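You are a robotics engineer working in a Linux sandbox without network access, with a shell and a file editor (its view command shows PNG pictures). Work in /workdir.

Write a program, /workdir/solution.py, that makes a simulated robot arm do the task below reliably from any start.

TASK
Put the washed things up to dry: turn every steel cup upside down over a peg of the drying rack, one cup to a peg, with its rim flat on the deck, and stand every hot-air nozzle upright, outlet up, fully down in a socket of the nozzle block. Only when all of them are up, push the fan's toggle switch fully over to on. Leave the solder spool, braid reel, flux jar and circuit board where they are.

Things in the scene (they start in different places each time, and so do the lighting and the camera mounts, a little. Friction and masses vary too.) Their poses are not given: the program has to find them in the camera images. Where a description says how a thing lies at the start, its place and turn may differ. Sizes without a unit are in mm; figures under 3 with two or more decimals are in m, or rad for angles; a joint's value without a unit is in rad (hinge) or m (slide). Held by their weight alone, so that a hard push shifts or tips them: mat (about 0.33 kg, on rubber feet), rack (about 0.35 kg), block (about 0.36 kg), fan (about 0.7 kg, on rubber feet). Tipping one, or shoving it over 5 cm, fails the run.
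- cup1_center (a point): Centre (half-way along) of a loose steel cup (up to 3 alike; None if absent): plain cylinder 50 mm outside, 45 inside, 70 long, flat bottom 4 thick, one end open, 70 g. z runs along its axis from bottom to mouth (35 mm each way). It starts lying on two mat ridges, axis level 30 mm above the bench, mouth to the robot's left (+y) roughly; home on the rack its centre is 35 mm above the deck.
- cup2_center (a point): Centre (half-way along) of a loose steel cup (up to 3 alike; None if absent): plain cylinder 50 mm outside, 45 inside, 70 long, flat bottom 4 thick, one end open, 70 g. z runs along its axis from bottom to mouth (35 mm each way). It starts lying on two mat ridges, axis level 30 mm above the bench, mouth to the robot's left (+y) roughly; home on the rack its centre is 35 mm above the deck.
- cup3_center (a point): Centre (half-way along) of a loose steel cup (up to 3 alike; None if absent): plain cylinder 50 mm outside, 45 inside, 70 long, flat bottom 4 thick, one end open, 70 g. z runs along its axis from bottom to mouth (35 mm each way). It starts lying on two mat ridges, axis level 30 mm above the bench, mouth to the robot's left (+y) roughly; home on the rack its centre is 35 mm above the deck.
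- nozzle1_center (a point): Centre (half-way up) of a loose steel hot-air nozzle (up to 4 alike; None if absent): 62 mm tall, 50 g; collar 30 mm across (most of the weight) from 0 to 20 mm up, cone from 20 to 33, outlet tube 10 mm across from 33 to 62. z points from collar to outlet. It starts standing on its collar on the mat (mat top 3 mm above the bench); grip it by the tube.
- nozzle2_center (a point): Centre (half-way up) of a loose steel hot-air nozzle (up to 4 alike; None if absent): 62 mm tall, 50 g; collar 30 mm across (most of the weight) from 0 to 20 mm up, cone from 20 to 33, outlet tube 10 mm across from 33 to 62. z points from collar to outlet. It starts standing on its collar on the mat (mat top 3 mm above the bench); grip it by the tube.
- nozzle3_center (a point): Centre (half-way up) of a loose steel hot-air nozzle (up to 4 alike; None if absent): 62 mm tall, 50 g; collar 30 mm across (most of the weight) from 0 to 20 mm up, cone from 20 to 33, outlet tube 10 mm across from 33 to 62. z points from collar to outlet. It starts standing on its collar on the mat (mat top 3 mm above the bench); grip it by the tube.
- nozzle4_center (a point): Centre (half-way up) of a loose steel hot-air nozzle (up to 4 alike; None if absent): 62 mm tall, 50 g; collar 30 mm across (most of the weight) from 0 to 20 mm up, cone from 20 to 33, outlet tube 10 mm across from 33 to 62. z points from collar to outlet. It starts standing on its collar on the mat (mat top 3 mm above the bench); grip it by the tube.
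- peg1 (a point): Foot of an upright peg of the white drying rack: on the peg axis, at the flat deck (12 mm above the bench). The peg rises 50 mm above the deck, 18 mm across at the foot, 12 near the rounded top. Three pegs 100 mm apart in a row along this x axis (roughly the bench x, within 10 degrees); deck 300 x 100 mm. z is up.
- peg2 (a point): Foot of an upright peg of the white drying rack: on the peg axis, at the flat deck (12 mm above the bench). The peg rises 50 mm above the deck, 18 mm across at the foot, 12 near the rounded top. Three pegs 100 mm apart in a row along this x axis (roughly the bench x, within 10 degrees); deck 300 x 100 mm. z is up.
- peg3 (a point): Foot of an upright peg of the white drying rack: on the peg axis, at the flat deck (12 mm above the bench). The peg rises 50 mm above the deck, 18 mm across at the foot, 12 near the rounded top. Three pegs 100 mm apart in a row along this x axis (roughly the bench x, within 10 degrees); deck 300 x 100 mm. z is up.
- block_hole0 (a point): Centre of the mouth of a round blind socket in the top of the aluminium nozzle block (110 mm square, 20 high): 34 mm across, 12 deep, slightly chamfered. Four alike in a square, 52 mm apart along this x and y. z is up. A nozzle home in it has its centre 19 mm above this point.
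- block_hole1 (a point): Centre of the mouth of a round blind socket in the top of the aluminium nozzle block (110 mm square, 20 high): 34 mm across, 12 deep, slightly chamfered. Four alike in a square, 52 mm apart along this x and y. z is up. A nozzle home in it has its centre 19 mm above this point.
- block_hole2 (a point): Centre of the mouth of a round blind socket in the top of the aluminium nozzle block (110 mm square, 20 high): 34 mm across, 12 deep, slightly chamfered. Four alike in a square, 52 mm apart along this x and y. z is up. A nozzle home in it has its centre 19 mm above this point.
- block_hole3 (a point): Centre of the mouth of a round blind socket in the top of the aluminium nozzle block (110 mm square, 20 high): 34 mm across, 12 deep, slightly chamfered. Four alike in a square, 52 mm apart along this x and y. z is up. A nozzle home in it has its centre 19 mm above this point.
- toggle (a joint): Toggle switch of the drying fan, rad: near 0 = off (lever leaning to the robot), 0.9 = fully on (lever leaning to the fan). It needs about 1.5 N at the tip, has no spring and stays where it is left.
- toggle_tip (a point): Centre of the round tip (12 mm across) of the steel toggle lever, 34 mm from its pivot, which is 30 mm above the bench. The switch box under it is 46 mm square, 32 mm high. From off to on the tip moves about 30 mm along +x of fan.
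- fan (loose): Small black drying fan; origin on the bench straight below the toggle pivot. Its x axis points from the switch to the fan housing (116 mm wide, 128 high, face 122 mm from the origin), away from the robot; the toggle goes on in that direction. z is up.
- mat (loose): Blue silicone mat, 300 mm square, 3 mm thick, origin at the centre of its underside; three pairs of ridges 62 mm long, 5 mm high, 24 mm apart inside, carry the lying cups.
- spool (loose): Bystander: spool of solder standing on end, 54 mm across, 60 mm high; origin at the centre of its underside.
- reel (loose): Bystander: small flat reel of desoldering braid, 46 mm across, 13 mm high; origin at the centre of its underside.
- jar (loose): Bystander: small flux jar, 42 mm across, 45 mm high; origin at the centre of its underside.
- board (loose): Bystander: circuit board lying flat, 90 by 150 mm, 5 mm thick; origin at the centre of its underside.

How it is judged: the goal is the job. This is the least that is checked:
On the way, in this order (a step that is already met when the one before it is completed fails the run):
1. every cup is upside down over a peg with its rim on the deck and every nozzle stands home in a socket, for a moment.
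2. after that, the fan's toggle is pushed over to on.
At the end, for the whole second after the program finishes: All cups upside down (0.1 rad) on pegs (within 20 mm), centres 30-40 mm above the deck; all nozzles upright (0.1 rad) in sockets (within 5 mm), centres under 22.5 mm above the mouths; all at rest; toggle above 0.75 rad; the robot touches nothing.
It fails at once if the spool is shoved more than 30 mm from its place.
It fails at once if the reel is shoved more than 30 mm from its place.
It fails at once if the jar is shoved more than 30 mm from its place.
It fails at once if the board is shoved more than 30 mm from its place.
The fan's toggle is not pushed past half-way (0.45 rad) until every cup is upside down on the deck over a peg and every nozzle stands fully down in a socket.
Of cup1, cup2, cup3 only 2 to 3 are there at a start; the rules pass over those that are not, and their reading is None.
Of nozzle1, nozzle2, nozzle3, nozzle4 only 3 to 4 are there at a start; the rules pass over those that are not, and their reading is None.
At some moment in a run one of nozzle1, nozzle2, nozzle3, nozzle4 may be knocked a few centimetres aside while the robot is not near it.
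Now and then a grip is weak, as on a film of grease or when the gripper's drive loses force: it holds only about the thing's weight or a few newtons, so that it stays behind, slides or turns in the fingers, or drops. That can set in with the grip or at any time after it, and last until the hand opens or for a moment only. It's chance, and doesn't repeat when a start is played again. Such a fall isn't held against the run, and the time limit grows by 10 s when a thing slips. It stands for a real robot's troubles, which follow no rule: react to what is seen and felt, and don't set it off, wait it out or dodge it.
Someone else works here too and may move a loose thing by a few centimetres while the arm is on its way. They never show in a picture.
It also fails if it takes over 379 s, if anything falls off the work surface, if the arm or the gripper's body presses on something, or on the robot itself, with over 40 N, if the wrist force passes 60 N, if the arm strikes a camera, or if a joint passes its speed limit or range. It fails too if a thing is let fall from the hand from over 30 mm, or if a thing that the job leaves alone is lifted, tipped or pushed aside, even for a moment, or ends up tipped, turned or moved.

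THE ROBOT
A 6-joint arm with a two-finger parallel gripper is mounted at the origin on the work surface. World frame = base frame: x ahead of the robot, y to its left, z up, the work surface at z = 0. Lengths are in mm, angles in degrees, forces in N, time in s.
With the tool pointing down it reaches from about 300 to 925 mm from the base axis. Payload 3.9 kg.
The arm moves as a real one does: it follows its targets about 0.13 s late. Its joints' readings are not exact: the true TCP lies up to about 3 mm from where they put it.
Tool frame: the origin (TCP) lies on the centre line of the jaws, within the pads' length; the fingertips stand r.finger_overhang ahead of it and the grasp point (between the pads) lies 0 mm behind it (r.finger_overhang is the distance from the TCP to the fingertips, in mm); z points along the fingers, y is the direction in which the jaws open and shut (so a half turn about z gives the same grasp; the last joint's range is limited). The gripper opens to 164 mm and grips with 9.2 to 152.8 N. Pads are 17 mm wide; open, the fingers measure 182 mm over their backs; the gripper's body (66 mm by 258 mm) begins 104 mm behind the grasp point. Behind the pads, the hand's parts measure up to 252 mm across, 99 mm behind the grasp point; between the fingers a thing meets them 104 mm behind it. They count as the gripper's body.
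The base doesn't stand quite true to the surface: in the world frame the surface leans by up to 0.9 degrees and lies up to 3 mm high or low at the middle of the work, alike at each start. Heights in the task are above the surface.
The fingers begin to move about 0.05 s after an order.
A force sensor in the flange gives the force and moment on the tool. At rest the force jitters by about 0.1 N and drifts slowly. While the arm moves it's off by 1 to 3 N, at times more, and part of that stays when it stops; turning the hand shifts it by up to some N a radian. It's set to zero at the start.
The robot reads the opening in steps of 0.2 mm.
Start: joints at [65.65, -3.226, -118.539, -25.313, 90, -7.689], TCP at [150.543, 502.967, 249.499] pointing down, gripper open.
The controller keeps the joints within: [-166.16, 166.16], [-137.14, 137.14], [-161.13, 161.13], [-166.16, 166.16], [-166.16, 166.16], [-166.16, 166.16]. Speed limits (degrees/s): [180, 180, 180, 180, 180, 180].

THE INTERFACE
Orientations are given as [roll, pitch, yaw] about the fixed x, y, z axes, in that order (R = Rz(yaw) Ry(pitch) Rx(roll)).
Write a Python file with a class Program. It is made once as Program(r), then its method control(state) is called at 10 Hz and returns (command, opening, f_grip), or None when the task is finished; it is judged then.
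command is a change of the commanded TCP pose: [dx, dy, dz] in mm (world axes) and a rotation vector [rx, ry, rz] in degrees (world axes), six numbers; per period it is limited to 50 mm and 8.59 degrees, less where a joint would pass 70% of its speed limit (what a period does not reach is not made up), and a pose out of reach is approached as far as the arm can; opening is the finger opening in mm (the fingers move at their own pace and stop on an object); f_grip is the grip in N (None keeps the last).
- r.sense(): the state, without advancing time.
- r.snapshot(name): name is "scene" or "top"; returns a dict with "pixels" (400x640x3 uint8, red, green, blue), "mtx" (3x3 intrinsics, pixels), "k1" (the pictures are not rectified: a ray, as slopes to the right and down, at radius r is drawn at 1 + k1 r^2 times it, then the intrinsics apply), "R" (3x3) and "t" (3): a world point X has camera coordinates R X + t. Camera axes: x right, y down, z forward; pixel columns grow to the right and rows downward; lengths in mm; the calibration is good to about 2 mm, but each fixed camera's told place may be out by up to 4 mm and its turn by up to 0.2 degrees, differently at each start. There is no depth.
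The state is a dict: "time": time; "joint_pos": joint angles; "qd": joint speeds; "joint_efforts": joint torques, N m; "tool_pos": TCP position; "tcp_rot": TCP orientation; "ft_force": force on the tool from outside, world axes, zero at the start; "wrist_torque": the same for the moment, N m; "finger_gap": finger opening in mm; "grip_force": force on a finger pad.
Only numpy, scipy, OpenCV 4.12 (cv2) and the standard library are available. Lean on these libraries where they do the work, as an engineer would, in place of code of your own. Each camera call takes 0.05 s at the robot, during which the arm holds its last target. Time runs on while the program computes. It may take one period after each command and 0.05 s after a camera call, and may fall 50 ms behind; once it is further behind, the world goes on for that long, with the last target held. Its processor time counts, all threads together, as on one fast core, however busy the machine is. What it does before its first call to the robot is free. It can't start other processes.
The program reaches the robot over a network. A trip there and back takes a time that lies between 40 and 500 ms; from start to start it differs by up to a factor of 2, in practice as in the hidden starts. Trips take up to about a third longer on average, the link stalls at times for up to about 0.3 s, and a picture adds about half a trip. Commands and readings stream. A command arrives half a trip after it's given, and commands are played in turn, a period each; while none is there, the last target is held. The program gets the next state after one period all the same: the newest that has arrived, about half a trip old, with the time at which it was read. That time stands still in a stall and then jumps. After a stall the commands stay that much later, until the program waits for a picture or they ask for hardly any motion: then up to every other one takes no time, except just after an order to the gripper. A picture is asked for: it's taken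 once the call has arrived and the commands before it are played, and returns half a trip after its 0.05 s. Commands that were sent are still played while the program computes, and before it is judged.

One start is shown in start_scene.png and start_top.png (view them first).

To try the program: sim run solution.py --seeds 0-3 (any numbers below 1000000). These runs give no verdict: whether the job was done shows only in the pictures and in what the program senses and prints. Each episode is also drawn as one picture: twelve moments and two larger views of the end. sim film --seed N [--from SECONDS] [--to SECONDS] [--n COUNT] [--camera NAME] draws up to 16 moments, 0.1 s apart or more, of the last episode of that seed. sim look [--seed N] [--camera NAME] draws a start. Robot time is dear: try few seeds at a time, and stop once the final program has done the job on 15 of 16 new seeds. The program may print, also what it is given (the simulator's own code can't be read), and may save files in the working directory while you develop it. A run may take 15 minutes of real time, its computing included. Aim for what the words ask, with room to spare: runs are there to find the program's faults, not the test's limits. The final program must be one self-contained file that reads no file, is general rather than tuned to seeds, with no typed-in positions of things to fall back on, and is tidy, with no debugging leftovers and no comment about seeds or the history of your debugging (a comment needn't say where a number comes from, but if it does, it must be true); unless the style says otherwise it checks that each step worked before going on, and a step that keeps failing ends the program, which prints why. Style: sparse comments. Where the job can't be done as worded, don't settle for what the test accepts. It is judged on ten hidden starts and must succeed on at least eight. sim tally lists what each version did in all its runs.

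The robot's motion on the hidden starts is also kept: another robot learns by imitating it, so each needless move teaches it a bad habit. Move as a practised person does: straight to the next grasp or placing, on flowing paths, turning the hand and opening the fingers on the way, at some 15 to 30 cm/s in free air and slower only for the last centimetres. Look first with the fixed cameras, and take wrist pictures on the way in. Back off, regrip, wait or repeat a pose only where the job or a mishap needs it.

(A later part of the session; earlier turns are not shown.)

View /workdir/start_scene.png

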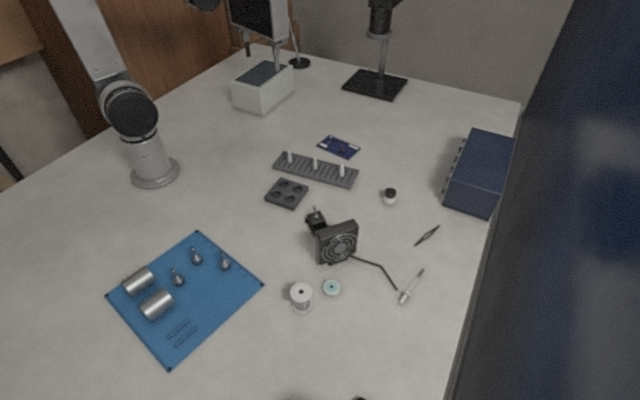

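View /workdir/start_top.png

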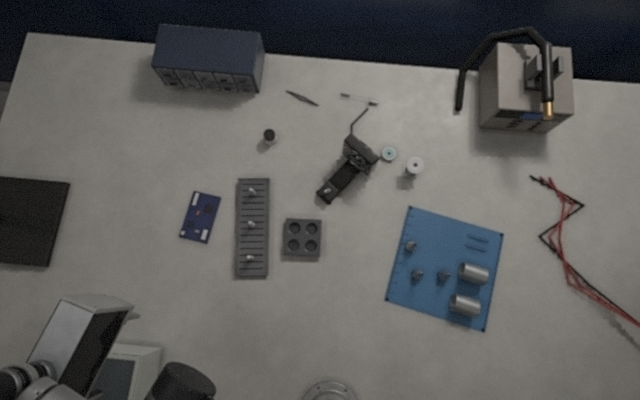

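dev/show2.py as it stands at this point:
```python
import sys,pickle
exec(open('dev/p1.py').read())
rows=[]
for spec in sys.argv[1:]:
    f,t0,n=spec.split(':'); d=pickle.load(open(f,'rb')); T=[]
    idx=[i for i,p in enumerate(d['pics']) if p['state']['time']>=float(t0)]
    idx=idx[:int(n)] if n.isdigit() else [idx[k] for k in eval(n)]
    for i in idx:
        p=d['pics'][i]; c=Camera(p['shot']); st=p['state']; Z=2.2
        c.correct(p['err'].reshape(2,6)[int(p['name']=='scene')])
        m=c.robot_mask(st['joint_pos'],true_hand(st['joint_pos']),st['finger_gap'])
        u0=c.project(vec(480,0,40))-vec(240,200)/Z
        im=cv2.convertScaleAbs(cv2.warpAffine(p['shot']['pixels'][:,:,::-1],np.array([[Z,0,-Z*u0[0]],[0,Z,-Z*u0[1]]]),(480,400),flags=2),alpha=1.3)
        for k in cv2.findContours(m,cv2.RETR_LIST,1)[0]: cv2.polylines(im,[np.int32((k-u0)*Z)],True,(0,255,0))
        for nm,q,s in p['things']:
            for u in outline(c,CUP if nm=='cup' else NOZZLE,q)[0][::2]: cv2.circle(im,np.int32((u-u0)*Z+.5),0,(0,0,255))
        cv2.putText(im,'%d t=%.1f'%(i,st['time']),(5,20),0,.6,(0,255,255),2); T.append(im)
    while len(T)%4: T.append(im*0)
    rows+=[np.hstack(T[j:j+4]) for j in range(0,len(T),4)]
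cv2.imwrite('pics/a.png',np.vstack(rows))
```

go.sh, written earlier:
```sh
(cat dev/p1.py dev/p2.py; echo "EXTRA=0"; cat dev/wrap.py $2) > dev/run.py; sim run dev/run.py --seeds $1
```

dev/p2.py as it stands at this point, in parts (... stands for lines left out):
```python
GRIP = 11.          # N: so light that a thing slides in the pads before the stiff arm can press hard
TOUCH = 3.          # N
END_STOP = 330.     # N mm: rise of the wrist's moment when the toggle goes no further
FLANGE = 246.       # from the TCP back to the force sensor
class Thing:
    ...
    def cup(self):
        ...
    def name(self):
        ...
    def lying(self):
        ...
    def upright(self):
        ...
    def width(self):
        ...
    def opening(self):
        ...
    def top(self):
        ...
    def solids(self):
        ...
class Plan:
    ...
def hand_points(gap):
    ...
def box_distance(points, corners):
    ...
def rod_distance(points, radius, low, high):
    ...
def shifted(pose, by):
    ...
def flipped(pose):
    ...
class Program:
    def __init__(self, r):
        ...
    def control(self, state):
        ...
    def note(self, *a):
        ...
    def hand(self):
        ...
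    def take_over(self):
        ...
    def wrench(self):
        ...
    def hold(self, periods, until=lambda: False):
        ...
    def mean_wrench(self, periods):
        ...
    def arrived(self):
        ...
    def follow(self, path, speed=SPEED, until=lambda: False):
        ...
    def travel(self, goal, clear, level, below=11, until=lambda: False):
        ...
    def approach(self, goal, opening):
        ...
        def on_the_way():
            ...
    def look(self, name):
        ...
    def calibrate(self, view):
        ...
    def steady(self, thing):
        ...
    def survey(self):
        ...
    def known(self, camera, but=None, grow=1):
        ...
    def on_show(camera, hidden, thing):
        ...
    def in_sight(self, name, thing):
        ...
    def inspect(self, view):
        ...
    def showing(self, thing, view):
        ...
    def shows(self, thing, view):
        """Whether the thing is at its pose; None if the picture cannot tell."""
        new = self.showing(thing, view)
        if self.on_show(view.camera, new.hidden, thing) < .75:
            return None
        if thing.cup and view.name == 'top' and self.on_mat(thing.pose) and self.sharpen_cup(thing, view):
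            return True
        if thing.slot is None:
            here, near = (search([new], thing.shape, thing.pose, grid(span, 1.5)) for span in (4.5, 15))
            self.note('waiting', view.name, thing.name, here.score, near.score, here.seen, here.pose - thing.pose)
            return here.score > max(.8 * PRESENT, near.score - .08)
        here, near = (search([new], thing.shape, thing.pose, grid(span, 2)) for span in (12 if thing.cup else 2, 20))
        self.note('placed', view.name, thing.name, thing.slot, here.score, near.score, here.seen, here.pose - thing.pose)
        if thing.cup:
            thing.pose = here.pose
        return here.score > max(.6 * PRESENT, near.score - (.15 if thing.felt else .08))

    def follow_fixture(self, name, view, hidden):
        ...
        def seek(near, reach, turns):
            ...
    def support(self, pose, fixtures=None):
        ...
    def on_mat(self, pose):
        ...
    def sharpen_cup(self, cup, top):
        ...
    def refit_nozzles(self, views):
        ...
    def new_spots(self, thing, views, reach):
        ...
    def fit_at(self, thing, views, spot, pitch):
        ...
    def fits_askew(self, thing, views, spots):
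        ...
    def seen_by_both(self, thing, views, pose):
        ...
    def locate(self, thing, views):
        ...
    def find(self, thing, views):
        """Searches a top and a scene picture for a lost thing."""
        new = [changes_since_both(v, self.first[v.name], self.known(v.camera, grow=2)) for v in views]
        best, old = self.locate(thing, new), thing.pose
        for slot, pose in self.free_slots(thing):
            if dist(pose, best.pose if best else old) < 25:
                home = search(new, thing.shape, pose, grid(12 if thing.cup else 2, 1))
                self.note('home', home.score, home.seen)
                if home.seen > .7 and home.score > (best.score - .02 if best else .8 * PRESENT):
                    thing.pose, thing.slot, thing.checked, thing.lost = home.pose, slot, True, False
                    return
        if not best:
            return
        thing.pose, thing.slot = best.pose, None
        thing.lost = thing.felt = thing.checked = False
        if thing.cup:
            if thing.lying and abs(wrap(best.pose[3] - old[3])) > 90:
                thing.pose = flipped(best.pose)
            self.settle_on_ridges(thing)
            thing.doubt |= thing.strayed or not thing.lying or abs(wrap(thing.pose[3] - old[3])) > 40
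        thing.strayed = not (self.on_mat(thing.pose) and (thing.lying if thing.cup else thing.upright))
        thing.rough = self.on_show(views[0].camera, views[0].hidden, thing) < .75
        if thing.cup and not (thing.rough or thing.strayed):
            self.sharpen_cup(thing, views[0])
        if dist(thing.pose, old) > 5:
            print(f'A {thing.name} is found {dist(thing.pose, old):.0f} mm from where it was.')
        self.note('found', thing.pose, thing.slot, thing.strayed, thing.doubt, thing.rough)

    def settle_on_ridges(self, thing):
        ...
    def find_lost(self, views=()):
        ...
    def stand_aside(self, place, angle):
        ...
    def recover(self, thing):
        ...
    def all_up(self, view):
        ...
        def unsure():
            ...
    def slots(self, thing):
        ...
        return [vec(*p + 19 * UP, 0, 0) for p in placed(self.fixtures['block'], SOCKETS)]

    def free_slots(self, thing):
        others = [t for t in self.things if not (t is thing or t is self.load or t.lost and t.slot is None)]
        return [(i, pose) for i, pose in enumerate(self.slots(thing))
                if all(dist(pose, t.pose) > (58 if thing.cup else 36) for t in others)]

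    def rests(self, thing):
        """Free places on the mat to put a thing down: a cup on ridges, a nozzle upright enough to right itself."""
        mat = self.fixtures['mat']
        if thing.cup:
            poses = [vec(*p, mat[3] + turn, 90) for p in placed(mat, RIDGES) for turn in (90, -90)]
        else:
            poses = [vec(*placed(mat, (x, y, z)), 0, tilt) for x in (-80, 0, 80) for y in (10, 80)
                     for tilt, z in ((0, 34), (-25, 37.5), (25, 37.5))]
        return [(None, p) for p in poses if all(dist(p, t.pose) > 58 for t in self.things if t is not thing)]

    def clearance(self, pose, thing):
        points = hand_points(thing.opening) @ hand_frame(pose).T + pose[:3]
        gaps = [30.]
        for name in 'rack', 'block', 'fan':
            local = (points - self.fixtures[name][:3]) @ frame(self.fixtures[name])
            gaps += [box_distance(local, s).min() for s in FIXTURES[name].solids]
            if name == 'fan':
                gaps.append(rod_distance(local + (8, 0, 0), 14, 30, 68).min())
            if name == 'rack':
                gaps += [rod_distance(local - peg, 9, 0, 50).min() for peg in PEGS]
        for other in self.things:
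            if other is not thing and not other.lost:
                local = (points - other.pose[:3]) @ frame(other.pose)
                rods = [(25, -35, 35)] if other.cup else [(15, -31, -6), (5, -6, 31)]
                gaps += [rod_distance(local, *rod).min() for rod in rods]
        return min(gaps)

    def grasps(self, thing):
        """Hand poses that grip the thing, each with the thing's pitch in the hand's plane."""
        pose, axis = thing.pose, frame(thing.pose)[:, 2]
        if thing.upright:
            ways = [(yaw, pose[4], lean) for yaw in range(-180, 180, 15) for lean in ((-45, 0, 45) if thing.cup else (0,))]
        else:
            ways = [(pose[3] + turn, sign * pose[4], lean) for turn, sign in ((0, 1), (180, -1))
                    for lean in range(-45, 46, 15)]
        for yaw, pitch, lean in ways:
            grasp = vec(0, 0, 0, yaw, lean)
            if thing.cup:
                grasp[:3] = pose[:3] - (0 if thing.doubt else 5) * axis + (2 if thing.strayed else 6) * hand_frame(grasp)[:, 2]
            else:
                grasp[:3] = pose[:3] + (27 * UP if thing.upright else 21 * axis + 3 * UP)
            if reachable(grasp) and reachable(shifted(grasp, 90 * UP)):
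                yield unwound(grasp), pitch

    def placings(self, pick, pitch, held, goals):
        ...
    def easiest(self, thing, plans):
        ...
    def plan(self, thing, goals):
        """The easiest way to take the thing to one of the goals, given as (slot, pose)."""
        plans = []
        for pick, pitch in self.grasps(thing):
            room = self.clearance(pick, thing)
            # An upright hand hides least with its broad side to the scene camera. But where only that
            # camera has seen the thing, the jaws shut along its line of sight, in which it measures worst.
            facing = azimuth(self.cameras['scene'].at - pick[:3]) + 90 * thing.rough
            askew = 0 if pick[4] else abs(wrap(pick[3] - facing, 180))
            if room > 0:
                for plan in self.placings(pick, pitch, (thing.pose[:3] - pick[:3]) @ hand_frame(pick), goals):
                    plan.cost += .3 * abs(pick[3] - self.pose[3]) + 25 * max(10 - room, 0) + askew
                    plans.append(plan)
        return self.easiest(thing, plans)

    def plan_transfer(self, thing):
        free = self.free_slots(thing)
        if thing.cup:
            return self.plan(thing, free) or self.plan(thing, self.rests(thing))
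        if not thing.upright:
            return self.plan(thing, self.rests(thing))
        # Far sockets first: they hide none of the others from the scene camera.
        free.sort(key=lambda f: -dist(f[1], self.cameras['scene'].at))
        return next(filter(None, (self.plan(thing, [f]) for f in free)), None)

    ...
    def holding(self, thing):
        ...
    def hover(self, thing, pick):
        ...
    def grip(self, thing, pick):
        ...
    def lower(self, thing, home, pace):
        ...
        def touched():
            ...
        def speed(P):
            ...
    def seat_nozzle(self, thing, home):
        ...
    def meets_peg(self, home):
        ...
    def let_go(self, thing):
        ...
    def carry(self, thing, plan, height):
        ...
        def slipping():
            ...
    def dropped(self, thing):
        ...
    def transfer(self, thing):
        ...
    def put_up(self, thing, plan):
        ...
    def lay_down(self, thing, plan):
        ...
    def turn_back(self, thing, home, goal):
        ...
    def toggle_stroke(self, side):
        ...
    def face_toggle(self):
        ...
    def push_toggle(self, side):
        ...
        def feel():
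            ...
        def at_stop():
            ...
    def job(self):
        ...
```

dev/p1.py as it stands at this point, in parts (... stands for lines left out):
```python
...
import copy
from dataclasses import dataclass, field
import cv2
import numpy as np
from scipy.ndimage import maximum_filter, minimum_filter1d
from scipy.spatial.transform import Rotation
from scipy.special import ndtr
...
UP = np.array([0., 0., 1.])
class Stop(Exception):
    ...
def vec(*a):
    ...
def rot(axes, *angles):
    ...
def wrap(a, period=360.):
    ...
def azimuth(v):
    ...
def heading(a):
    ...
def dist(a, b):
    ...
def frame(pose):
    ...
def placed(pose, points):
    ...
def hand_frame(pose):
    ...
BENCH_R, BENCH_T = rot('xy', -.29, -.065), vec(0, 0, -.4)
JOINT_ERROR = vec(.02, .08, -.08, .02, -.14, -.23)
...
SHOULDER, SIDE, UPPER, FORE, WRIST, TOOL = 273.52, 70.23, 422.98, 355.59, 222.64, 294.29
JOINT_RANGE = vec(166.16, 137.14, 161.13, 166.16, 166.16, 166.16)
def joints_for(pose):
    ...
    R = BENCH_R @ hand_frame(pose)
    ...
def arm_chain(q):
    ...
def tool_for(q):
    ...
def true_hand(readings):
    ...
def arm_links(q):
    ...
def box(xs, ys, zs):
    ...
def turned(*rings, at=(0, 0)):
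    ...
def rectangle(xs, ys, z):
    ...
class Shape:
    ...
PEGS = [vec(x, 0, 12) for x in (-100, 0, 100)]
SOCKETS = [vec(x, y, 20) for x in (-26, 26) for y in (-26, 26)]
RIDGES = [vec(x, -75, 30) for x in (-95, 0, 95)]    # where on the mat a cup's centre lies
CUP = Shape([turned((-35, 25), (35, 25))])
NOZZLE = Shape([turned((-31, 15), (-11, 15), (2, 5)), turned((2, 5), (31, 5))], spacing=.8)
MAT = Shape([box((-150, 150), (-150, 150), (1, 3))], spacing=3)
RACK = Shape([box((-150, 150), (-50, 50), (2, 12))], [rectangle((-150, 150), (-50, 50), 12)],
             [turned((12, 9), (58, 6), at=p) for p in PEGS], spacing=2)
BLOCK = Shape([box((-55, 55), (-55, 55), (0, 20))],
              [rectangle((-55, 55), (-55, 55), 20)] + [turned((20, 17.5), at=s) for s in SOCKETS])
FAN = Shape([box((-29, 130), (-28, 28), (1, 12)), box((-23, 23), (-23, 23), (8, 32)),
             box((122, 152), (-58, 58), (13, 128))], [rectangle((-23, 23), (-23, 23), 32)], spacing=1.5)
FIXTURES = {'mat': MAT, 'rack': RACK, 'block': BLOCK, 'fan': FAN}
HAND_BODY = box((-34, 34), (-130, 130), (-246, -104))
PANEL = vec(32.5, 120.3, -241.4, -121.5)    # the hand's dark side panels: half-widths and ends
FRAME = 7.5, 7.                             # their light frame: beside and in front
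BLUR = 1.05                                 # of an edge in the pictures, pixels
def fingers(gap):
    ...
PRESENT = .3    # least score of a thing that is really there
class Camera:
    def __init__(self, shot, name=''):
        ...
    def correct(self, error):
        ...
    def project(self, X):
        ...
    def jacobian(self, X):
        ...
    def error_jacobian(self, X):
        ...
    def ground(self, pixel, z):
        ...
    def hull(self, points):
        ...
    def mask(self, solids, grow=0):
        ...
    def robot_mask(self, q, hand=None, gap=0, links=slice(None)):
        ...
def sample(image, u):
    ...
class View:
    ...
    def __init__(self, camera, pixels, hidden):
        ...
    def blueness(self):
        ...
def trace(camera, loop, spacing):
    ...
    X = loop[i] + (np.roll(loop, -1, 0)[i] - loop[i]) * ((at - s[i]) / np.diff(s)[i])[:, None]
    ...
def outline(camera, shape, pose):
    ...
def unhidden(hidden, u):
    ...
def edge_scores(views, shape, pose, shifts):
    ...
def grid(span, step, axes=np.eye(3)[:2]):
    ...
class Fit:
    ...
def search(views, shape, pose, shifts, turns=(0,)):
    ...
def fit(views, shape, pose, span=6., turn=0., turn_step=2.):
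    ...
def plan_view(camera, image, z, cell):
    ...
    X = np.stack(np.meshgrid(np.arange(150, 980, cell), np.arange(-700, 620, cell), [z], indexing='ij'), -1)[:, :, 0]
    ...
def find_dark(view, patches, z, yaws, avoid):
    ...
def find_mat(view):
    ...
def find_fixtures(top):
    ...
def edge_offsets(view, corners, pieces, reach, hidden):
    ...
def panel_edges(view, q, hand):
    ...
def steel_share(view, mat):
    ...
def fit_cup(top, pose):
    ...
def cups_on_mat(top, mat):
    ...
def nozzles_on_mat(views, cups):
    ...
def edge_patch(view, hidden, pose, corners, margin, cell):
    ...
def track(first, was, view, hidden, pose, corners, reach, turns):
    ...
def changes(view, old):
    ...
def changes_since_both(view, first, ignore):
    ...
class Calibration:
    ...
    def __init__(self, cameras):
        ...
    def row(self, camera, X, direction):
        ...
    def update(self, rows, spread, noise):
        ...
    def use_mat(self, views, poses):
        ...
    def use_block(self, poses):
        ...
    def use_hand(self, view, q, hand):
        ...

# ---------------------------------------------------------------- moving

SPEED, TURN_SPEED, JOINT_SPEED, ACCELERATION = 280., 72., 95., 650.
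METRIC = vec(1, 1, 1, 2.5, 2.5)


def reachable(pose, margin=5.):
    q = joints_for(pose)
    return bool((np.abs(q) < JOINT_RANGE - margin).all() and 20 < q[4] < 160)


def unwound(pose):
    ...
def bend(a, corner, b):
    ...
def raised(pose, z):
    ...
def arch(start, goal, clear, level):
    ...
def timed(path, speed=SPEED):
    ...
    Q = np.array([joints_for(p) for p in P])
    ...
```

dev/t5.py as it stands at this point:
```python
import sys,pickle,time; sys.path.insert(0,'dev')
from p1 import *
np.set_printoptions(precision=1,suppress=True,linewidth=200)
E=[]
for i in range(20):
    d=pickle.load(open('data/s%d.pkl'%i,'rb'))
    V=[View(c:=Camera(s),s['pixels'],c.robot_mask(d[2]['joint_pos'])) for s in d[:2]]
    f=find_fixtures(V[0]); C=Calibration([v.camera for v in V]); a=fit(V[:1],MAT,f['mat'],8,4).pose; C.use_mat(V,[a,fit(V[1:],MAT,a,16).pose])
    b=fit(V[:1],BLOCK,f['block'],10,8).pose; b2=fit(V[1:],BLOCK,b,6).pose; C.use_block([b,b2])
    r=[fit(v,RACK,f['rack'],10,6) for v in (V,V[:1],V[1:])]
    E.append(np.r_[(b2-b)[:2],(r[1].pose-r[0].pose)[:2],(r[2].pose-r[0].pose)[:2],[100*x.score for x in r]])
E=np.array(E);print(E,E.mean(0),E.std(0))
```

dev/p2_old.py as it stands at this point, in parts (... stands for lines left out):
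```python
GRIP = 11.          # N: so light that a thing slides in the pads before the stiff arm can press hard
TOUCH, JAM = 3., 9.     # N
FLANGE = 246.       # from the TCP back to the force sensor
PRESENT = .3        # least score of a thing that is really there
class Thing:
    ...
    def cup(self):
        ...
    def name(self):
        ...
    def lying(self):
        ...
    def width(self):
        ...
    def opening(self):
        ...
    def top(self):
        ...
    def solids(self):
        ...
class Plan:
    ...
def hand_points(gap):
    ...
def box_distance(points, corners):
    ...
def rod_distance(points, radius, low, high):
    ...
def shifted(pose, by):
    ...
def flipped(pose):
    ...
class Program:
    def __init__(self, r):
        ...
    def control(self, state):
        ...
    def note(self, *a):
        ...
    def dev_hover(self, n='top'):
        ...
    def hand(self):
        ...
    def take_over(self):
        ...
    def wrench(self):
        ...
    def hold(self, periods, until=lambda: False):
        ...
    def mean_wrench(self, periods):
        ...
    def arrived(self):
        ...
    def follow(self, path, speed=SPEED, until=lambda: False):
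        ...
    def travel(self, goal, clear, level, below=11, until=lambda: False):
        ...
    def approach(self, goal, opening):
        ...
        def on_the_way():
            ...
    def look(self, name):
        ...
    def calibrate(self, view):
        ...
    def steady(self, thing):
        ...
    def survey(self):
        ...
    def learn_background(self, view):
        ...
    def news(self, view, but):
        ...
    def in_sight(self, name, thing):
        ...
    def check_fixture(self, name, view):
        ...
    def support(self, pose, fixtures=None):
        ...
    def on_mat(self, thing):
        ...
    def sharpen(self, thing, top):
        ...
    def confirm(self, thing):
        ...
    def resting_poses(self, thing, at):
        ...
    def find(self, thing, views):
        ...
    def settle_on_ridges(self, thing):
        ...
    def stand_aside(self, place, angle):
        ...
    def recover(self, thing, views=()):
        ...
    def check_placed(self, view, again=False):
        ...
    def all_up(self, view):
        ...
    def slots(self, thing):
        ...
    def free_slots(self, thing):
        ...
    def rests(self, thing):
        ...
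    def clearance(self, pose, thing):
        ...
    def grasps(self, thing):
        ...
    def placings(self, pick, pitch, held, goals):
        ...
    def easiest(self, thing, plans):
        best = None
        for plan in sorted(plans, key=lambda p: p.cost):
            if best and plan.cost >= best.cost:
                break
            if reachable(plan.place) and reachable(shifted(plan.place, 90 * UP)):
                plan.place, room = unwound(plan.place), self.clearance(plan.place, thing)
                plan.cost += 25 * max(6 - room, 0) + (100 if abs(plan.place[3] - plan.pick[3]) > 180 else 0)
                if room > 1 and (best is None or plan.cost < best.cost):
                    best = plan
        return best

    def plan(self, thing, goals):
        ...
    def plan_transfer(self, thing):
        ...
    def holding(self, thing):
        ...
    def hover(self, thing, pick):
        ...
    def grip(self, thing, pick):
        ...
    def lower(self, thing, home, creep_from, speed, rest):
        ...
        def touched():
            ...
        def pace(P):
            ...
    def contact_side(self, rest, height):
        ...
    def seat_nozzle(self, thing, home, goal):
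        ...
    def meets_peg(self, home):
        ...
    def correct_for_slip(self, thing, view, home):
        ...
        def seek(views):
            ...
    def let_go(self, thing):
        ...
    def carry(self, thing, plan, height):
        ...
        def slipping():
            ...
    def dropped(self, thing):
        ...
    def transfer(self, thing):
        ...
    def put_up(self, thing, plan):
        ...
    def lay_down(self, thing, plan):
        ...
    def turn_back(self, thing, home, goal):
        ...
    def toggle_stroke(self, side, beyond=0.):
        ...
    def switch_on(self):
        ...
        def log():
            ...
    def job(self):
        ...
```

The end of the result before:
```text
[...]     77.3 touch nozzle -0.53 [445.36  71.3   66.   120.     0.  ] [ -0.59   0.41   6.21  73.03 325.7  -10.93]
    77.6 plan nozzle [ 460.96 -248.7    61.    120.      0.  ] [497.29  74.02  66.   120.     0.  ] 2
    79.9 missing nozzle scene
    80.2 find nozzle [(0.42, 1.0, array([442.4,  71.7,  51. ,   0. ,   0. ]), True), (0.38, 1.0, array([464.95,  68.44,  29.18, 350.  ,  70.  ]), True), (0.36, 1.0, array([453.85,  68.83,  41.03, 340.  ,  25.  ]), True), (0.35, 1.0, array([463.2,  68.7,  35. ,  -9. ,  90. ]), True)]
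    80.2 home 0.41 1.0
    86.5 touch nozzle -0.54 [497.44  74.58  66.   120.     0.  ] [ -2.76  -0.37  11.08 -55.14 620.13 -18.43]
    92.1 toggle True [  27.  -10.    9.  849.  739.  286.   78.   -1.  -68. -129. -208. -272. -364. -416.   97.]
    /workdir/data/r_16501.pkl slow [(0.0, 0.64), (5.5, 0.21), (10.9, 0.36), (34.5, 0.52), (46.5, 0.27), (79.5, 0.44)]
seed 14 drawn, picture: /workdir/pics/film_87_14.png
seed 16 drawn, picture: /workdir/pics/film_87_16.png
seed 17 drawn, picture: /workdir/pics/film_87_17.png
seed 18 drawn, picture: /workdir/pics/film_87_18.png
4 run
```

```bash
cd /workdir; mkdir -p data/d3; mv data/r_*.pkl data/d3/; sed -n '/seed 18: ran/,$p' /tmp/o.txt | grep "placed\|moved block" ; cat > dev/pl.py <<'E'
import sys,pickle
exec(open('dev/p1.py').read()); exec(open('dev/p2.py').read())
np.set_printoptions(precision=1,suppress=True,linewidth=200)
def load(f,i=-1):
    d=pickle.load(open(f,'rb')); p=d['pics'][i]; P=Program(None); P.fixtures=p['fix']; P.pose=p['pose']
    P.things=[Thing(CUP if n=='cup' else NOZZLE,q,s) for n,q,s in p['things']]; P.cameras={x['name']:Camera(x['shot'],x['name']) for x in d['pics'][:2]}
    return P
if __name__=='__main__':
    P=load('data/d3/r_55379.pkl'); t=[t for t in P.things if not t.cup and t.lying][0]; t.strayed=True
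    for pick,pitch in P.grasps(t):
        pl=list(P.placings(pick,pitch,(t.pose[:3]-pick[:3])@hand_frame(pick),P.rests(t)))
        print(pick,pitch,P.clearance(pick,t),len(pl),sum(reachable(p.place) for p in pl),joints_for(pick))
    for l in range(-45,46,15): print(l,joints_for(vec(375,40,18,32.5,l)))
E
python3 dev/pl.py; python3 dev/show2.py data/d3/r_16501.pkl:70:4
```

View /workdir/pics/a.png

```text
    18.1 placed top cup 2 0.54 0.54 1.0 [ 2. -4.  0.  0.  0.]
    28.6 placed scene cup 1 0.57 0.57 0.8 [6. 0. 0. 0. 0.]
    54.0 moved block scene 0.88 0.77 [ 0.04 -0.61  0.    0.    0.  ]
    59.2 placed scene nozzle 1 0.42 0.48 1.0 [2. 2. 0. 0. 0.]
    71.5 placed scene nozzle 3 0.47 0.49 0.73 [-2.  0.  0.  0.  0.]
    79.9 placed scene nozzle 0 0.3 0.5 1.0 [ 2. -2.  0.  0.  0.]
    80.2 moved block top 0.87 0.84 [0.16 0.56 0.   0.   0.  ]
    89.5 placed scene nozzle 0 0.4 0.51 0.95 [2. 2. 0. 0. 0.]
[ 374.8   40.3   18.  -147.5  -30. ] 90.0 30.0 0 0 [   5.7   17.1 -131.4  -31.3   76.7  156.6]
[ 374.8   40.3   18.  -147.5  -15. ] 90.0 30.0 0 0 [   1.6   13.6 -145.9  -56.6   82.1  150.1]
[374.8  40.3  18.   32.5  15. ] -90.0 30.0 0 0 [   1.6   13.6 -145.9  -56.6   82.1  -29.9]
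[374.8  40.3  18.   32.5  30. ] -90.0 30.0 0 0 [   5.7   17.1 -131.4  -31.3   76.7  -23.4]
[374.8  40.3  18.   32.5  45. ] -90.0 30.0 0 0 [   8.5   25.5 -116.2   -9.3   73.1  -17.3]
-45 [ -38.9 -221.6 -166.   127.8  131.9  -64.7]
-30 [ -24.6  132.2 -175.3 -235.1  114.6  -53.4]
-15 [ -13.    65.2 -172.4 -158.3  100.4  -44.5]
0 [  -4.4   21.4 -159.7  -91.2   89.7  -36.9]
15 [   1.6   13.6 -145.9  -56.6   82.1  -30. ]
30 [   5.7   17.2 -131.4  -31.3   76.7  -23.5]
45 [   8.5   25.6 -116.2   -9.3   73.   -17.3]
```

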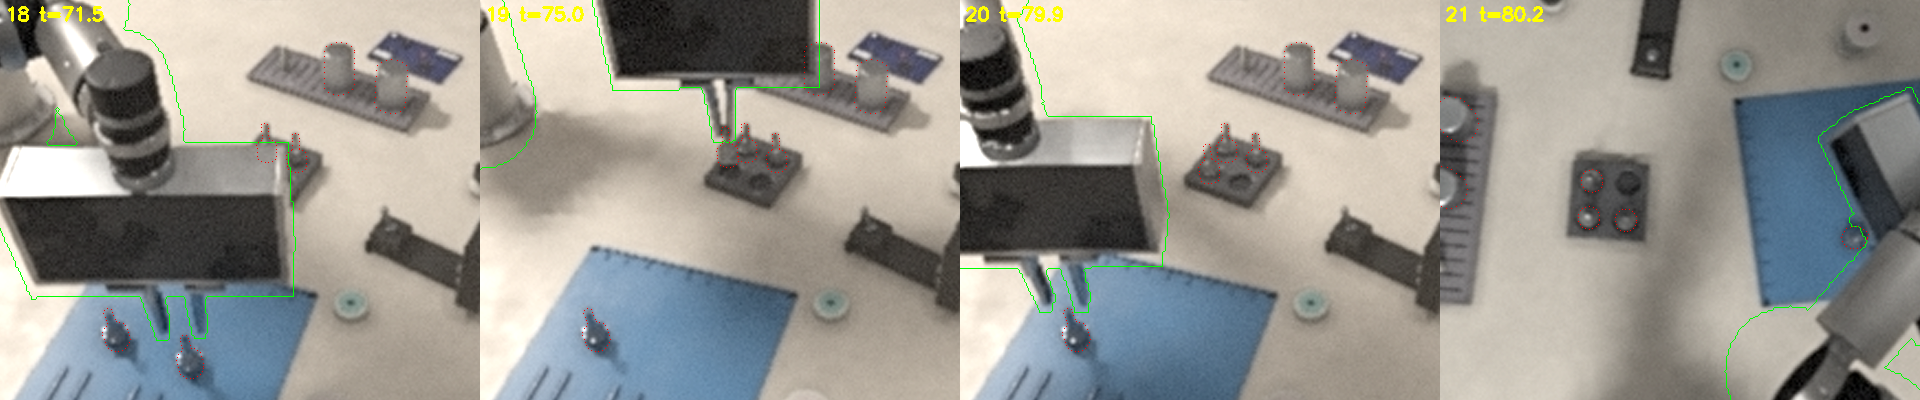

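```bash
cd /workdir; cat > /tmp/e.py <<'E'
exec(open('dev/ed.py').read())
sub(P2,"near.score - (.15 if thing.felt else .08))","0 if thing.felt else near.score - .1)")
sub(P2,"(best.score - .02 if best else .8 * PRESENT)","(best.score - (.15 if thing.felt else .02) if best else .7 * PRESENT)")
cut(P2,"    def rests(","    def clearance(",'''    def rests(self, thing, lying=True):
        """Free places on the mat to put a thing down: lying, or upright enough to right itself."""
        mat = self.fixtures['mat']
        spots = placed(mat, box((-80, 0, 80), (10, 80), [3]))
        if thing.cup:
            poses = [vec(*p, mat[3] + turn, 90) for p in placed(mat, RIDGES) for turn in (90, -90)]
        elif lying:
            poses = [vec(*p + 15 * UP, azimuth(p), 90) for p in spots]
        else:
            poses = [vec(*p + z * UP, 0, tilt) for p in spots for tilt, z in ((0, 31), (-25, 34.5), (25, 34.5))]
        return [(None, p) for p in poses if all(dist(p, t.pose) > 58 for t in self.things if t is not thing)]

''')
sub(P2,"""        if not thing.upright:
            return self.plan(thing, self.rests(thing))""","""        if not thing.upright:
            return self.plan(thing, self.rests(thing, lying=False)) or self.plan(thing, self.rests(thing))""")
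sub(P2,"for lean in ((-45, 0, 45) if thing.cup else (0,))]","for lean in ((-45, 0, 45) if thing.cup else (-25, 0, 25) if thing.strayed else (0,))]")
sub(P2,"askew = 0 if pick[4] else abs(wrap(pick[3] - facing, 180))","askew = 100 if pick[4] else abs(wrap(pick[3] - facing, 180))")
sub(P2,"        thing.strayed = not (self.on_mat(thing.pose) and (thing.lying if thing.cup else thing.upright))","        thing.strayed = not (self.on_mat(thing.pose) and (thing.lying if thing.cup else thing.upright)\n                             and reachable(vec(*thing.pose[:2], 55, 0, 0)))")
sub(P1,"def reachable(pose, margin=5.):","def reachable(pose):")
sub(P1,"JOINT_RANGE - margin","JOINT_RANGE - 3")
E
python3 /tmp/e.py; cat > dev/t11.py <<'E'
import sys,pickle,time
exec(open('dev/p1.py').read()); exec(open('dev/p2.py').read())
np.set_printoptions(precision=0,suppress=True,linewidth=200)
class R:
    def __init__(s,k): s.a,s.b,s.st=pickle.load(open('data/s%d.pkl'%k,'rb'))
    def snapshot(s,n): return s.a if n=='top' else s.b
    def sense(s): return s.st
def drain(g,P,Q):
    for _ in g: Q.append(joints_for(P.pose))
for k in range(44):
    r=R(k); P=Program(r); P.state=r.st; P.take_over(); P.survey(); out=[]; Q=[]
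    try:
        while todo:=[t for t in P.things if t.slot is None]:
            t=min(todo,key=lambda t:(not t.cup,dist(t.pose,P.pose))); pl=P.plan_transfer(t)
            if pl is None or pl.slot is None: out.append('NOPLAN '+t.name); break
            drain(P.approach(P.hover(t,pl.pick),t.opening),P,Q); P.pose=pl.pick; Q.append(joints_for(P.pose)); cl=P.clearance(pl.pick,t)
            drain(P.travel(shifted(pl.place,64*UP if t.cup else 34*UP),min(pl.pick[2]+52,115),140,56),P,Q); P.pose=pl.place; Q.append(joints_for(P.pose))
            out.append('%s%.0f/%.0f(%.0f)'%(t.name[0],cl,P.clearance(pl.place,t),pl.place[3]-pl.pick[3])); t.pose,t.slot=pl.goal,pl.slot; P.beside=t.top
        sides=[s for s in (1,-1) if all(map(reachable,P.toggle_stroke(s)[::3]))]; side=min(sides,key=lambda s:abs(P.toggle_stroke(s)[0][3]-P.pose[3]))
        drain(P.approach(raised(P.toggle_stroke(side)[0],92),0),P,Q)
        pts=hand_points(0); g=[]
        for p in P.toggle_stroke(side)[::5]:
            X=pts@hand_frame(p).T+p[:3]; fan=P.fixtures['fan']; g.append(min([box_distance((X-fan[:3])@frame(fan),FAN.solids[2]).min()]+[rod_distance((X-o.pose[:3])@frame(o.pose),*((25,-35,35) if o.cup else (15,-31,31))).min() for o in P.things]))
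        out.append('toggle %d %.0f'%(len(sides),min(g)))
    except Stop as e: out.append('STOP %s'%e)
    print(k,(JOINT_RANGE-np.abs(Q).max(0)),' '.join(out))
E
python3 dev/t11.py
```

```text
0 [101.  93.  13.  96.  44.   9.] c30/22(0) c30/22(0) n30/30(0) n30/26(0) n30/25(0) n30/25(0) toggle 2 51
1 [101.  80.   7.  86.  51.   4.] c25/22(0) c25/22(0) c30/22(0) n30/30(0) n30/22(0) n30/23(0) toggle 2 51
2 [101.  89.  12.  98.  40.  12.] c25/22(0) c30/22(0) n30/30(-0) n30/26(0) n30/25(0) toggle 1 51
3 [101.  95.  12.  98.  41.  13.] c25/22(-0) c30/22(0) n29/30(0) n30/27(0) n30/24(0) toggle 1 51
4 [101.  91.  15.  97.  49.   4.] c25/22(0) c30/22(0) n30/30(0) n30/27(0) n30/30(0) toggle 1 39
5 [101.  91.  13.  94.  53.   4.] c27/22(0) c30/22(0) n30/30(0) n30/20(-0) n30/26(0) n30/20(0) toggle 1 38
6 [101.  88.  11.  98.  39.   6.] c30/22(0) c30/22(-0) n30/30(0) n30/26(0) n30/25(0) n30/25(0) toggle 1 51
7 [101.  92.  13. 102.  44.  10.] c26/22(0) c30/22(0) n30/30(0) n30/27(0) n30/29(0) n30/22(0) toggle 2 51
8 [101.  79.  12. 101.  40.   7.] c26/22(0) c24/22(0) c30/22(0) n30/30(0) n30/28(0) n30/29(-0) toggle 1 51
9 [101.  94.  11.  96.  48.  12.] c25/22(0) c30/22(0) n30/30(0) n30/27(0) n30/30(0) toggle 2 51
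10 [101.  92.  15.  99.  47.   3.] c26/22(0) c23/22(0) c30/22(-0) n30/30(0) n30/25(0) n30/30(0) n30/20(0) toggle 2 51
11 [87. 78.  8. 99. 37. 29.] c30/22(-0) c30/22(0) n30/30(-0) n30/30(0) n30/20(0) toggle 1 51
12 [97. 90. 12. 96. 47.  9.] c26/22(0) c24/22(0) c30/22(0) n28/30(0) n30/21(0) n30/30(0) n30/21(-0) toggle 2 46
13 [101.  98.  14.  98.  48.   6.] c26/22(0) c30/22(0) n30/30(0) n30/23(0) n30/30(0) toggle 1 51
14 [101.  90.  17.  93.  57.  40.] c25/22(-0) c26/22(0) c30/22(0) n30/30(0) n30/24(-0) n30/22(0) toggle 1 51
15 [101.  90.  13.  98.  43.   4.] c24/22(-0) c30/22(0) n30/30(0) n30/21(-0) n30/25(0) toggle 1 51
16 [99. 91. 12. 90. 52. 38.] c30/22(0) c30/22(0) n30/30(0) n30/30(0) n30/21(-0) n30/21(0) toggle 1 51
17 [101.  91.  15. 100.  50.   5.] c26/22(0) c30/22(0) n30/30(-0) n30/25(0) n30/25(0) n30/21(0) toggle 1 51
18 [101.  84.  16.  99.  51.   8.] c25/22(0) c30/22(0) n30/30(0) n30/20(0) n30/30(0) n30/20(-0) toggle 1 51
19 [101.  89.  13. 100.  41.   6.] c26/22(0) c30/22(-0) n30/30(0) n30/26(0) n30/30(0) toggle 1 51
20 [101.  91.  13.  94.  53.   4.] c25/22(-0) c30/22(-0) n30/30(0) n30/27(0) n30/30(0) n30/22(-0) toggle 2 51
21 [101.  85.  11.  93.  49.   5.] c26/22(-0) c25/22(0) c30/22(0) n30/30(0) n30/26(0) n30/30(0) n30/22(-0) toggle 1 51
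22 [101.  79.  18. 101.  53.  35.] c26/22(0) c23/22(0) c30/22(0) n30/30(-0) n30/25(0) n30/26(-0) toggle 2 51
23 [101.  90.  14. 101.  42.  15.] c24/22(-0) c30/22(0) n30/30(-0) n30/21(0) n30/25(0) n30/21(-0) toggle 1 44
24 [101.  96.  12.  96.  44.   4.] c23/22(0) c30/22(0) n30/30(0) n30/20(0) n30/30(0) toggle 2 42
25 [101.  84.   9.  92.  50.   4.] c25/22(0) c23/22(0) c30/22(-0) n30/30(0) n30/20(0) n30/28(0) n30/20(-0) toggle 2 51
26 [101.  92.  13.  99.  42.   3.] c23/22(0) c30/22(0) n30/30(0) n30/25(0) n30/30(0) n30/21(0) toggle 1 51
27 [101.  94.  12.  98.  51.   6.] c24/22(0) c30/22(-0) n30/30(0) n30/25(0) n30/26(0) toggle 1 51
28 [101.  89.  14.  99.  43.  10.] c25/22(0) c25/22(0) c30/22(0) n30/30(0) n30/24(0) n30/30(0) n30/24(0) toggle 2 51
29 [96. 99. 14. 99. 49.  8.] c25/22(0) c30/22(0) n30/30(0) n30/20(0) n30/30(0) toggle 1 51
30 [101.  89.  14.  98.  43.  13.] c25/22(0) c30/22(-0) n30/30(0) n30/27(0) n30/24(-0) toggle 2 51
31 [101.  89.  13.  99.  41.   4.] c25/22(0) c24/22(0) c30/22(0) n30/30(0) n30/25(0) n30/26(0) n30/21(-0) toggle 2 51
32 [96. 88. 12. 97. 39. 27.] c23/22(0) c30/22(0) n28/30(-0) n30/30(-0) n30/22(0) n30/22(-0) toggle 2 51
33 [92. 91. 12. 98. 43. 13.] c26/22(0) c25/22(-0) c30/22(0) n30/30(0) n30/30(0) n30/21(-0) toggle 1 51
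34 [99. 88. 11. 96. 43.  6.] c25/22(0) c24/22(-0) c30/22(0) n30/30(0) n30/23(0) n30/28(0) toggle 1 51
35 [101.  94.  13.  98.  47.   5.] c26/22(0) c30/22(0) n30/30(0) n30/28(0) n30/23(0) n30/22(-0) toggle 1 51
36 [94. 93. 13. 99. 43. 15.] c25/22(0) c25/22(0) c30/22(0) n30/30(0) n30/30(0) n30/21(0) n30/21(-0) toggle 1 51
37 [101.  84.  13. 101.  41.   7.] c26/22(0) c25/22(0) c30/22(-0) n30/30(0) n30/28(0) n30/23(0) toggle 2 51
38 [101.  90.  11.  94.  50.   4.] c25/22(0) c24/22(0) c30/22(0) n30/30(0) n30/20(0) n30/30(0) toggle 2 51
39 [101.  97.  14.  98.  49.   4.] c25/22(0) c30/22(0) n30/30(0) n30/22(0) n30/24(0) n30/24(0) toggle 1 31
40 [101.  89.  16.  96.  52.  23.] c30/22(-0) c30/22(0) n30/30(0) n30/27(0) n30/20(-0) n30/20(0) toggle 1 51
41 [99. 86. 15. 98. 50.  4.] c25/22(0) c25/22(-0) c30/22(0) n30/30(-0) n30/21(-0) n30/30(-0) n30/21(0) toggle 1 51
42 [101.  88.  14.  97.  49.   5.] c25/22(0) c24/22(0) c30/22(0) n30/30(0) n30/20(0) n30/30(0) toggle 2 51
43 [101.  81.  17. 102.  52.   6.] c26/22(0) c30/22(0) n30/30(-0) n30/21(-0) n30/25(0) toggle 1 51
```

```bash
cd /workdir; cat > /tmp/e.py <<'E'
exec(open('dev/ed.py').read())
sub(P2,"""                plan.cost += 25 * max(6 - room, 0) + (100 if abs(plan.place[3] - plan.pick[3]) > 180 else 0)
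""","""                twist = max(abs(joints_for(pose)[5]) for pose in (plan.pick, plan.place))
                plan.cost += 25 * max(6 - room, 0) + 100 * (abs(plan.place[3] - plan.pick[3]) > 180) + 3 * max(twist - 150, 0)
""")
E
python3 /tmp/e.py; sed -i 's/^SALT=0; WHICH=.*/SALT=0; WHICH={True:2,False:0}/' dev/drop.py
bash dev/go.sh 19-22 dev/drop.py > /tmp/o.txt; grep -v "fixture\|calib\|sharpen\|waiting\|moved .* [01]\|placed\|plan nozzle\|usual\|refit" /tmp/o.txt | cut -c1-300
```

```text
seed 19: ran (74.96 s, 1.46 s of it while the program computed)
  peaks (forces smoothed over 0.04 s; joint_speed as a share of its limit): {'wrist_N': 24.22, 'joint_speed': 0.5}; upsets: ['nozzle3 knocked at 11.9 s']
  printed:
    0.7 plan cup [ 496.77 -302.31   25.76   75.59  -45.  ] [449.04 329.29  47.76  75.59  45.  ] 1
    13.5 touch cup 0.68 [447.91 326.33  47.76  75.59  45.  ] [   -2.63     0.27     9.9  -1709.96   985.97  -440.7 ]
    13.8 plan cup [ 590.14 -325.26   25.76   75.59  -45.  ] [547.82 330.69  47.76  75.59  45.  ] 2
    17.8 missing nozzle top
    A nozzle is found 45 mm from where it was.
    18.3 found [ 591.5 -192.8   34.     0.     0. ] None False False False
    TEST DROP 21.75 [566.58  42.22 140.    75.59   5.42]
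    A cup has fallen.
    25.6 find cup [(0.66, 1.0, array([534.8 ,   3.  ,  25.  ,  66.75,  90.  ]), True), (0.48, 1.0, array([524. ,  -7.3,  35. ,   0. , 180. ]), True), (0.2, 1.0, array([441.7, 386.3,  35. ,   0. , 180. ]), False), (0.19, 1.0, array([446.3 , 381.6 ,  25.  , 103.75,  90.  ]), False)]
    A cup is found 234 mm from where it was.
    25.6 found [534.8    3.    25.    66.75  90.  ] None True True False
    25.6 plan cup [535.36   4.3   23.59  66.75 -45.  ] [546.63 335.47  45.59  66.75  45.  ] 2
    37.4 touch cup 0.08 [546.63 335.47  45.59  66.75  45.  ] [   -2.46     0.66     7.27 -1288.25   930.47  -449.63]
    47.5 touch nozzle -0.36 [574.93 187.53  66.   120.     0.  ] [ -1.48  -0.11   4.72 -90.69 274.57 -19.23]
    56.6 touch nozzle -0.66 [626.92 186.63  66.   120.     0.  ] [  -2.18   -0.65   10.95 -156.61  719.5    -3.99]
    65.5 touch nozzle -0.75 [574.02 135.54  66.   120.     0.  ] [ -1.56  -0.07   9.96  90.24 499.12 -18.27]
    72.2 toggle True [-243. -299. -448. -575. -617. -513. -629. -664. -664. -685. -685. -685. -665. -597. -327.]
    /workdir/data/r_80392.pkl slow [(0.0, 0.7), (10.9, 0.18), (17.2, 0.26), (24.7, 0.34)]
seed 20: ran (37.55 s, 1.49 s of it while the program computed)
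  peaks (forces smoothed over 0.04 s; joint_speed as a share of its limit): {'wrist_N': 21.88, 'joint_speed': 0.45}; upsets: ['rack was moved 26 mm at 2.9 s']
  printed:
    0.7 plan cup [ 451.96 -336.2    25.76  100.71  -45.  ] [418.73 278.3   47.76 100.71  45.  ] 0
    The rack has been moved.
    14.1 touch cup -0.09 [397.82 294.09  47.76 100.71  45.  ] [   -0.79    -0.57     8.27 -1581.45    24.2   -240.81]
    14.4 plan cup [ 544.94 -312.99   25.76  100.71  -45.  ] [497.69 299.33  47.76 100.71  45.  ] 1
    TEST DROP 21.1667 [526.2  -64.21 140.   100.71  -8.46]
    A cup has fallen.
    25.1 find cup [(0.78, 1.0, array([517.8, -55.1,  35. ,   0. , 180. ]), True), (0.62, 1.0, array([513.2 , -48.  ,  25.  , 128.75,  90.  ]), True), (0.17, 1.0, array([487.8, 257.9,  47. ,   0. , 180. ]), False), (0.16, 1.0, array([432.3 , 360.1 ,  25.  , 131.25,  90.  ]), False)]
    A cup is found 207 mm from where it was.
    25.1 found [517.8 -55.1  35.    0.  180. ] None True True False
    25.1 plan cup [517.8 -55.1  33.  135.    0. ] [496.81 303.1   45.   135.     0.  ] 1
    A cup does not go over its peg.
    Stopped: there is nowhere to lay a cup down
    /workdir/data/r_144477.pkl slow [(0.0, 0.73), (5.5, 0.22), (11.1, 0.23), (24.2, 0.47)]
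seed 21: ran (38.79 s, 1.29 s of it while the program computed)
  peaks (forces smoothed over 0.04 s; joint_speed as a share of its limit): {'wrist_N': 24.79, 'joint_speed': 0.42}
  printed:
    0.9 plan cup [ 429.34 -329.91   25.76   96.08  -45.  ] [459.65 305.08  47.76  96.08  45.  ] 1
    14.6 touch cup 0.45 [457.48 301.2   47.76  96.08  45.  ] [   -3.35    -0.23    13.46 -2509.24   580.77  -611.6 ]
    14.8 plan cup [ 522.96 -327.25   25.76   96.08  -45.  ] [557.44 298.58  47.76  96.08  45.  ] 2
    TEST DROP 21.875 [538.81 -44.51 140.    96.08  -4.36]
    A cup has fallen.
    26.2 find cup [(0.81, 1.0, array([543.2, -67.5,  35. ,   0. , 180. ]), True), (0.64, 1.0, array([537.6, -61.7,  25. , 127.5,  90. ]), True), (0.15, 0.54, array([120.4 , 482.6 ,  25.  , 103.75,  90.  ]), False), (0.08, 1.0, array([422.7, 284.1,  47. ,   0. , 180. ]), False)]
    A cup is found 272 mm from where it was.
    26.2 found [543.2 -67.5  35.    0.  180. ] None True True False
    26.2 plan cup [543.2 -67.5  33.  135.    0. ] [555.59 303.44  45.   135.     0.  ] 2
    A cup does not go over its peg.
    Stopped: there is nowhere to lay a cup down
    /workdir/data/r_161084.pkl slow [(0.0, 0.75), (11.4, 0.24), (25.1, 0.39)]
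seed 22: ran (29.12 s, 1.38 s of it while the program computed)
  peaks (forces smoothed over 0.04 s; joint_speed as a share of its limit): {'wrist_N': 22.22, 'joint_speed': 0.51}
  printed:
    0.9 plan cup [ 509.31 -263.27   25.76  -65.25   45.  ] [431.28 314.35  47.76 -65.25 -45.  ] 1
    14.4 touch cup 0.15 [432.23 313.64  47.76 -65.25 -45.  ] [   -1.38     0.11     5.86 -1007.46  -188.12  -235.37]
    14.8 plan cup [ 686.79 -192.32   25.76  -65.25   45.  ] [532.09 318.87  47.76 -65.25 -45.  ] 2
    TEST DROP 22.45 [542.83 283.34 134.4  -65.25 -38.73]
    A cup has fallen.
    26.8 find cup [(0.44, 1.0, array([471.6 , 266.3 ,  25.  ,  42.25,  90.  ]), True), (0.38, 1.0, array([479.5, 271.9,  35. ,   0. , 180. ]), True), (0.07, 1.0, array([304.5, 274.2,  37. ,   1.5,  90. ]), False), (0.07, 1.0, array([294.9, 275.8,  47. ,   0. , 180. ]), False)]
    A cup is found 81 mm from where it was.
    26.8 found [471.6  266.3   25.    42.25  90.  ] None True True False
    Stopped: a cup lies where the hand cannot take it
    /workdir/data/r_53818.pkl slow [(0.0, 0.73), (11.4, 0.22), (25.6, 0.39)]
seed 19 drawn, picture: /workdir/pics/film_91_19.png
seed 20 drawn, picture: /workdir/pics/film_91_20.png
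seed 21 drawn, picture: /workdir/pics/film_91_21.png
seed 22 drawn, picture: /workdir/pics/film_91_22.png
4 run
```

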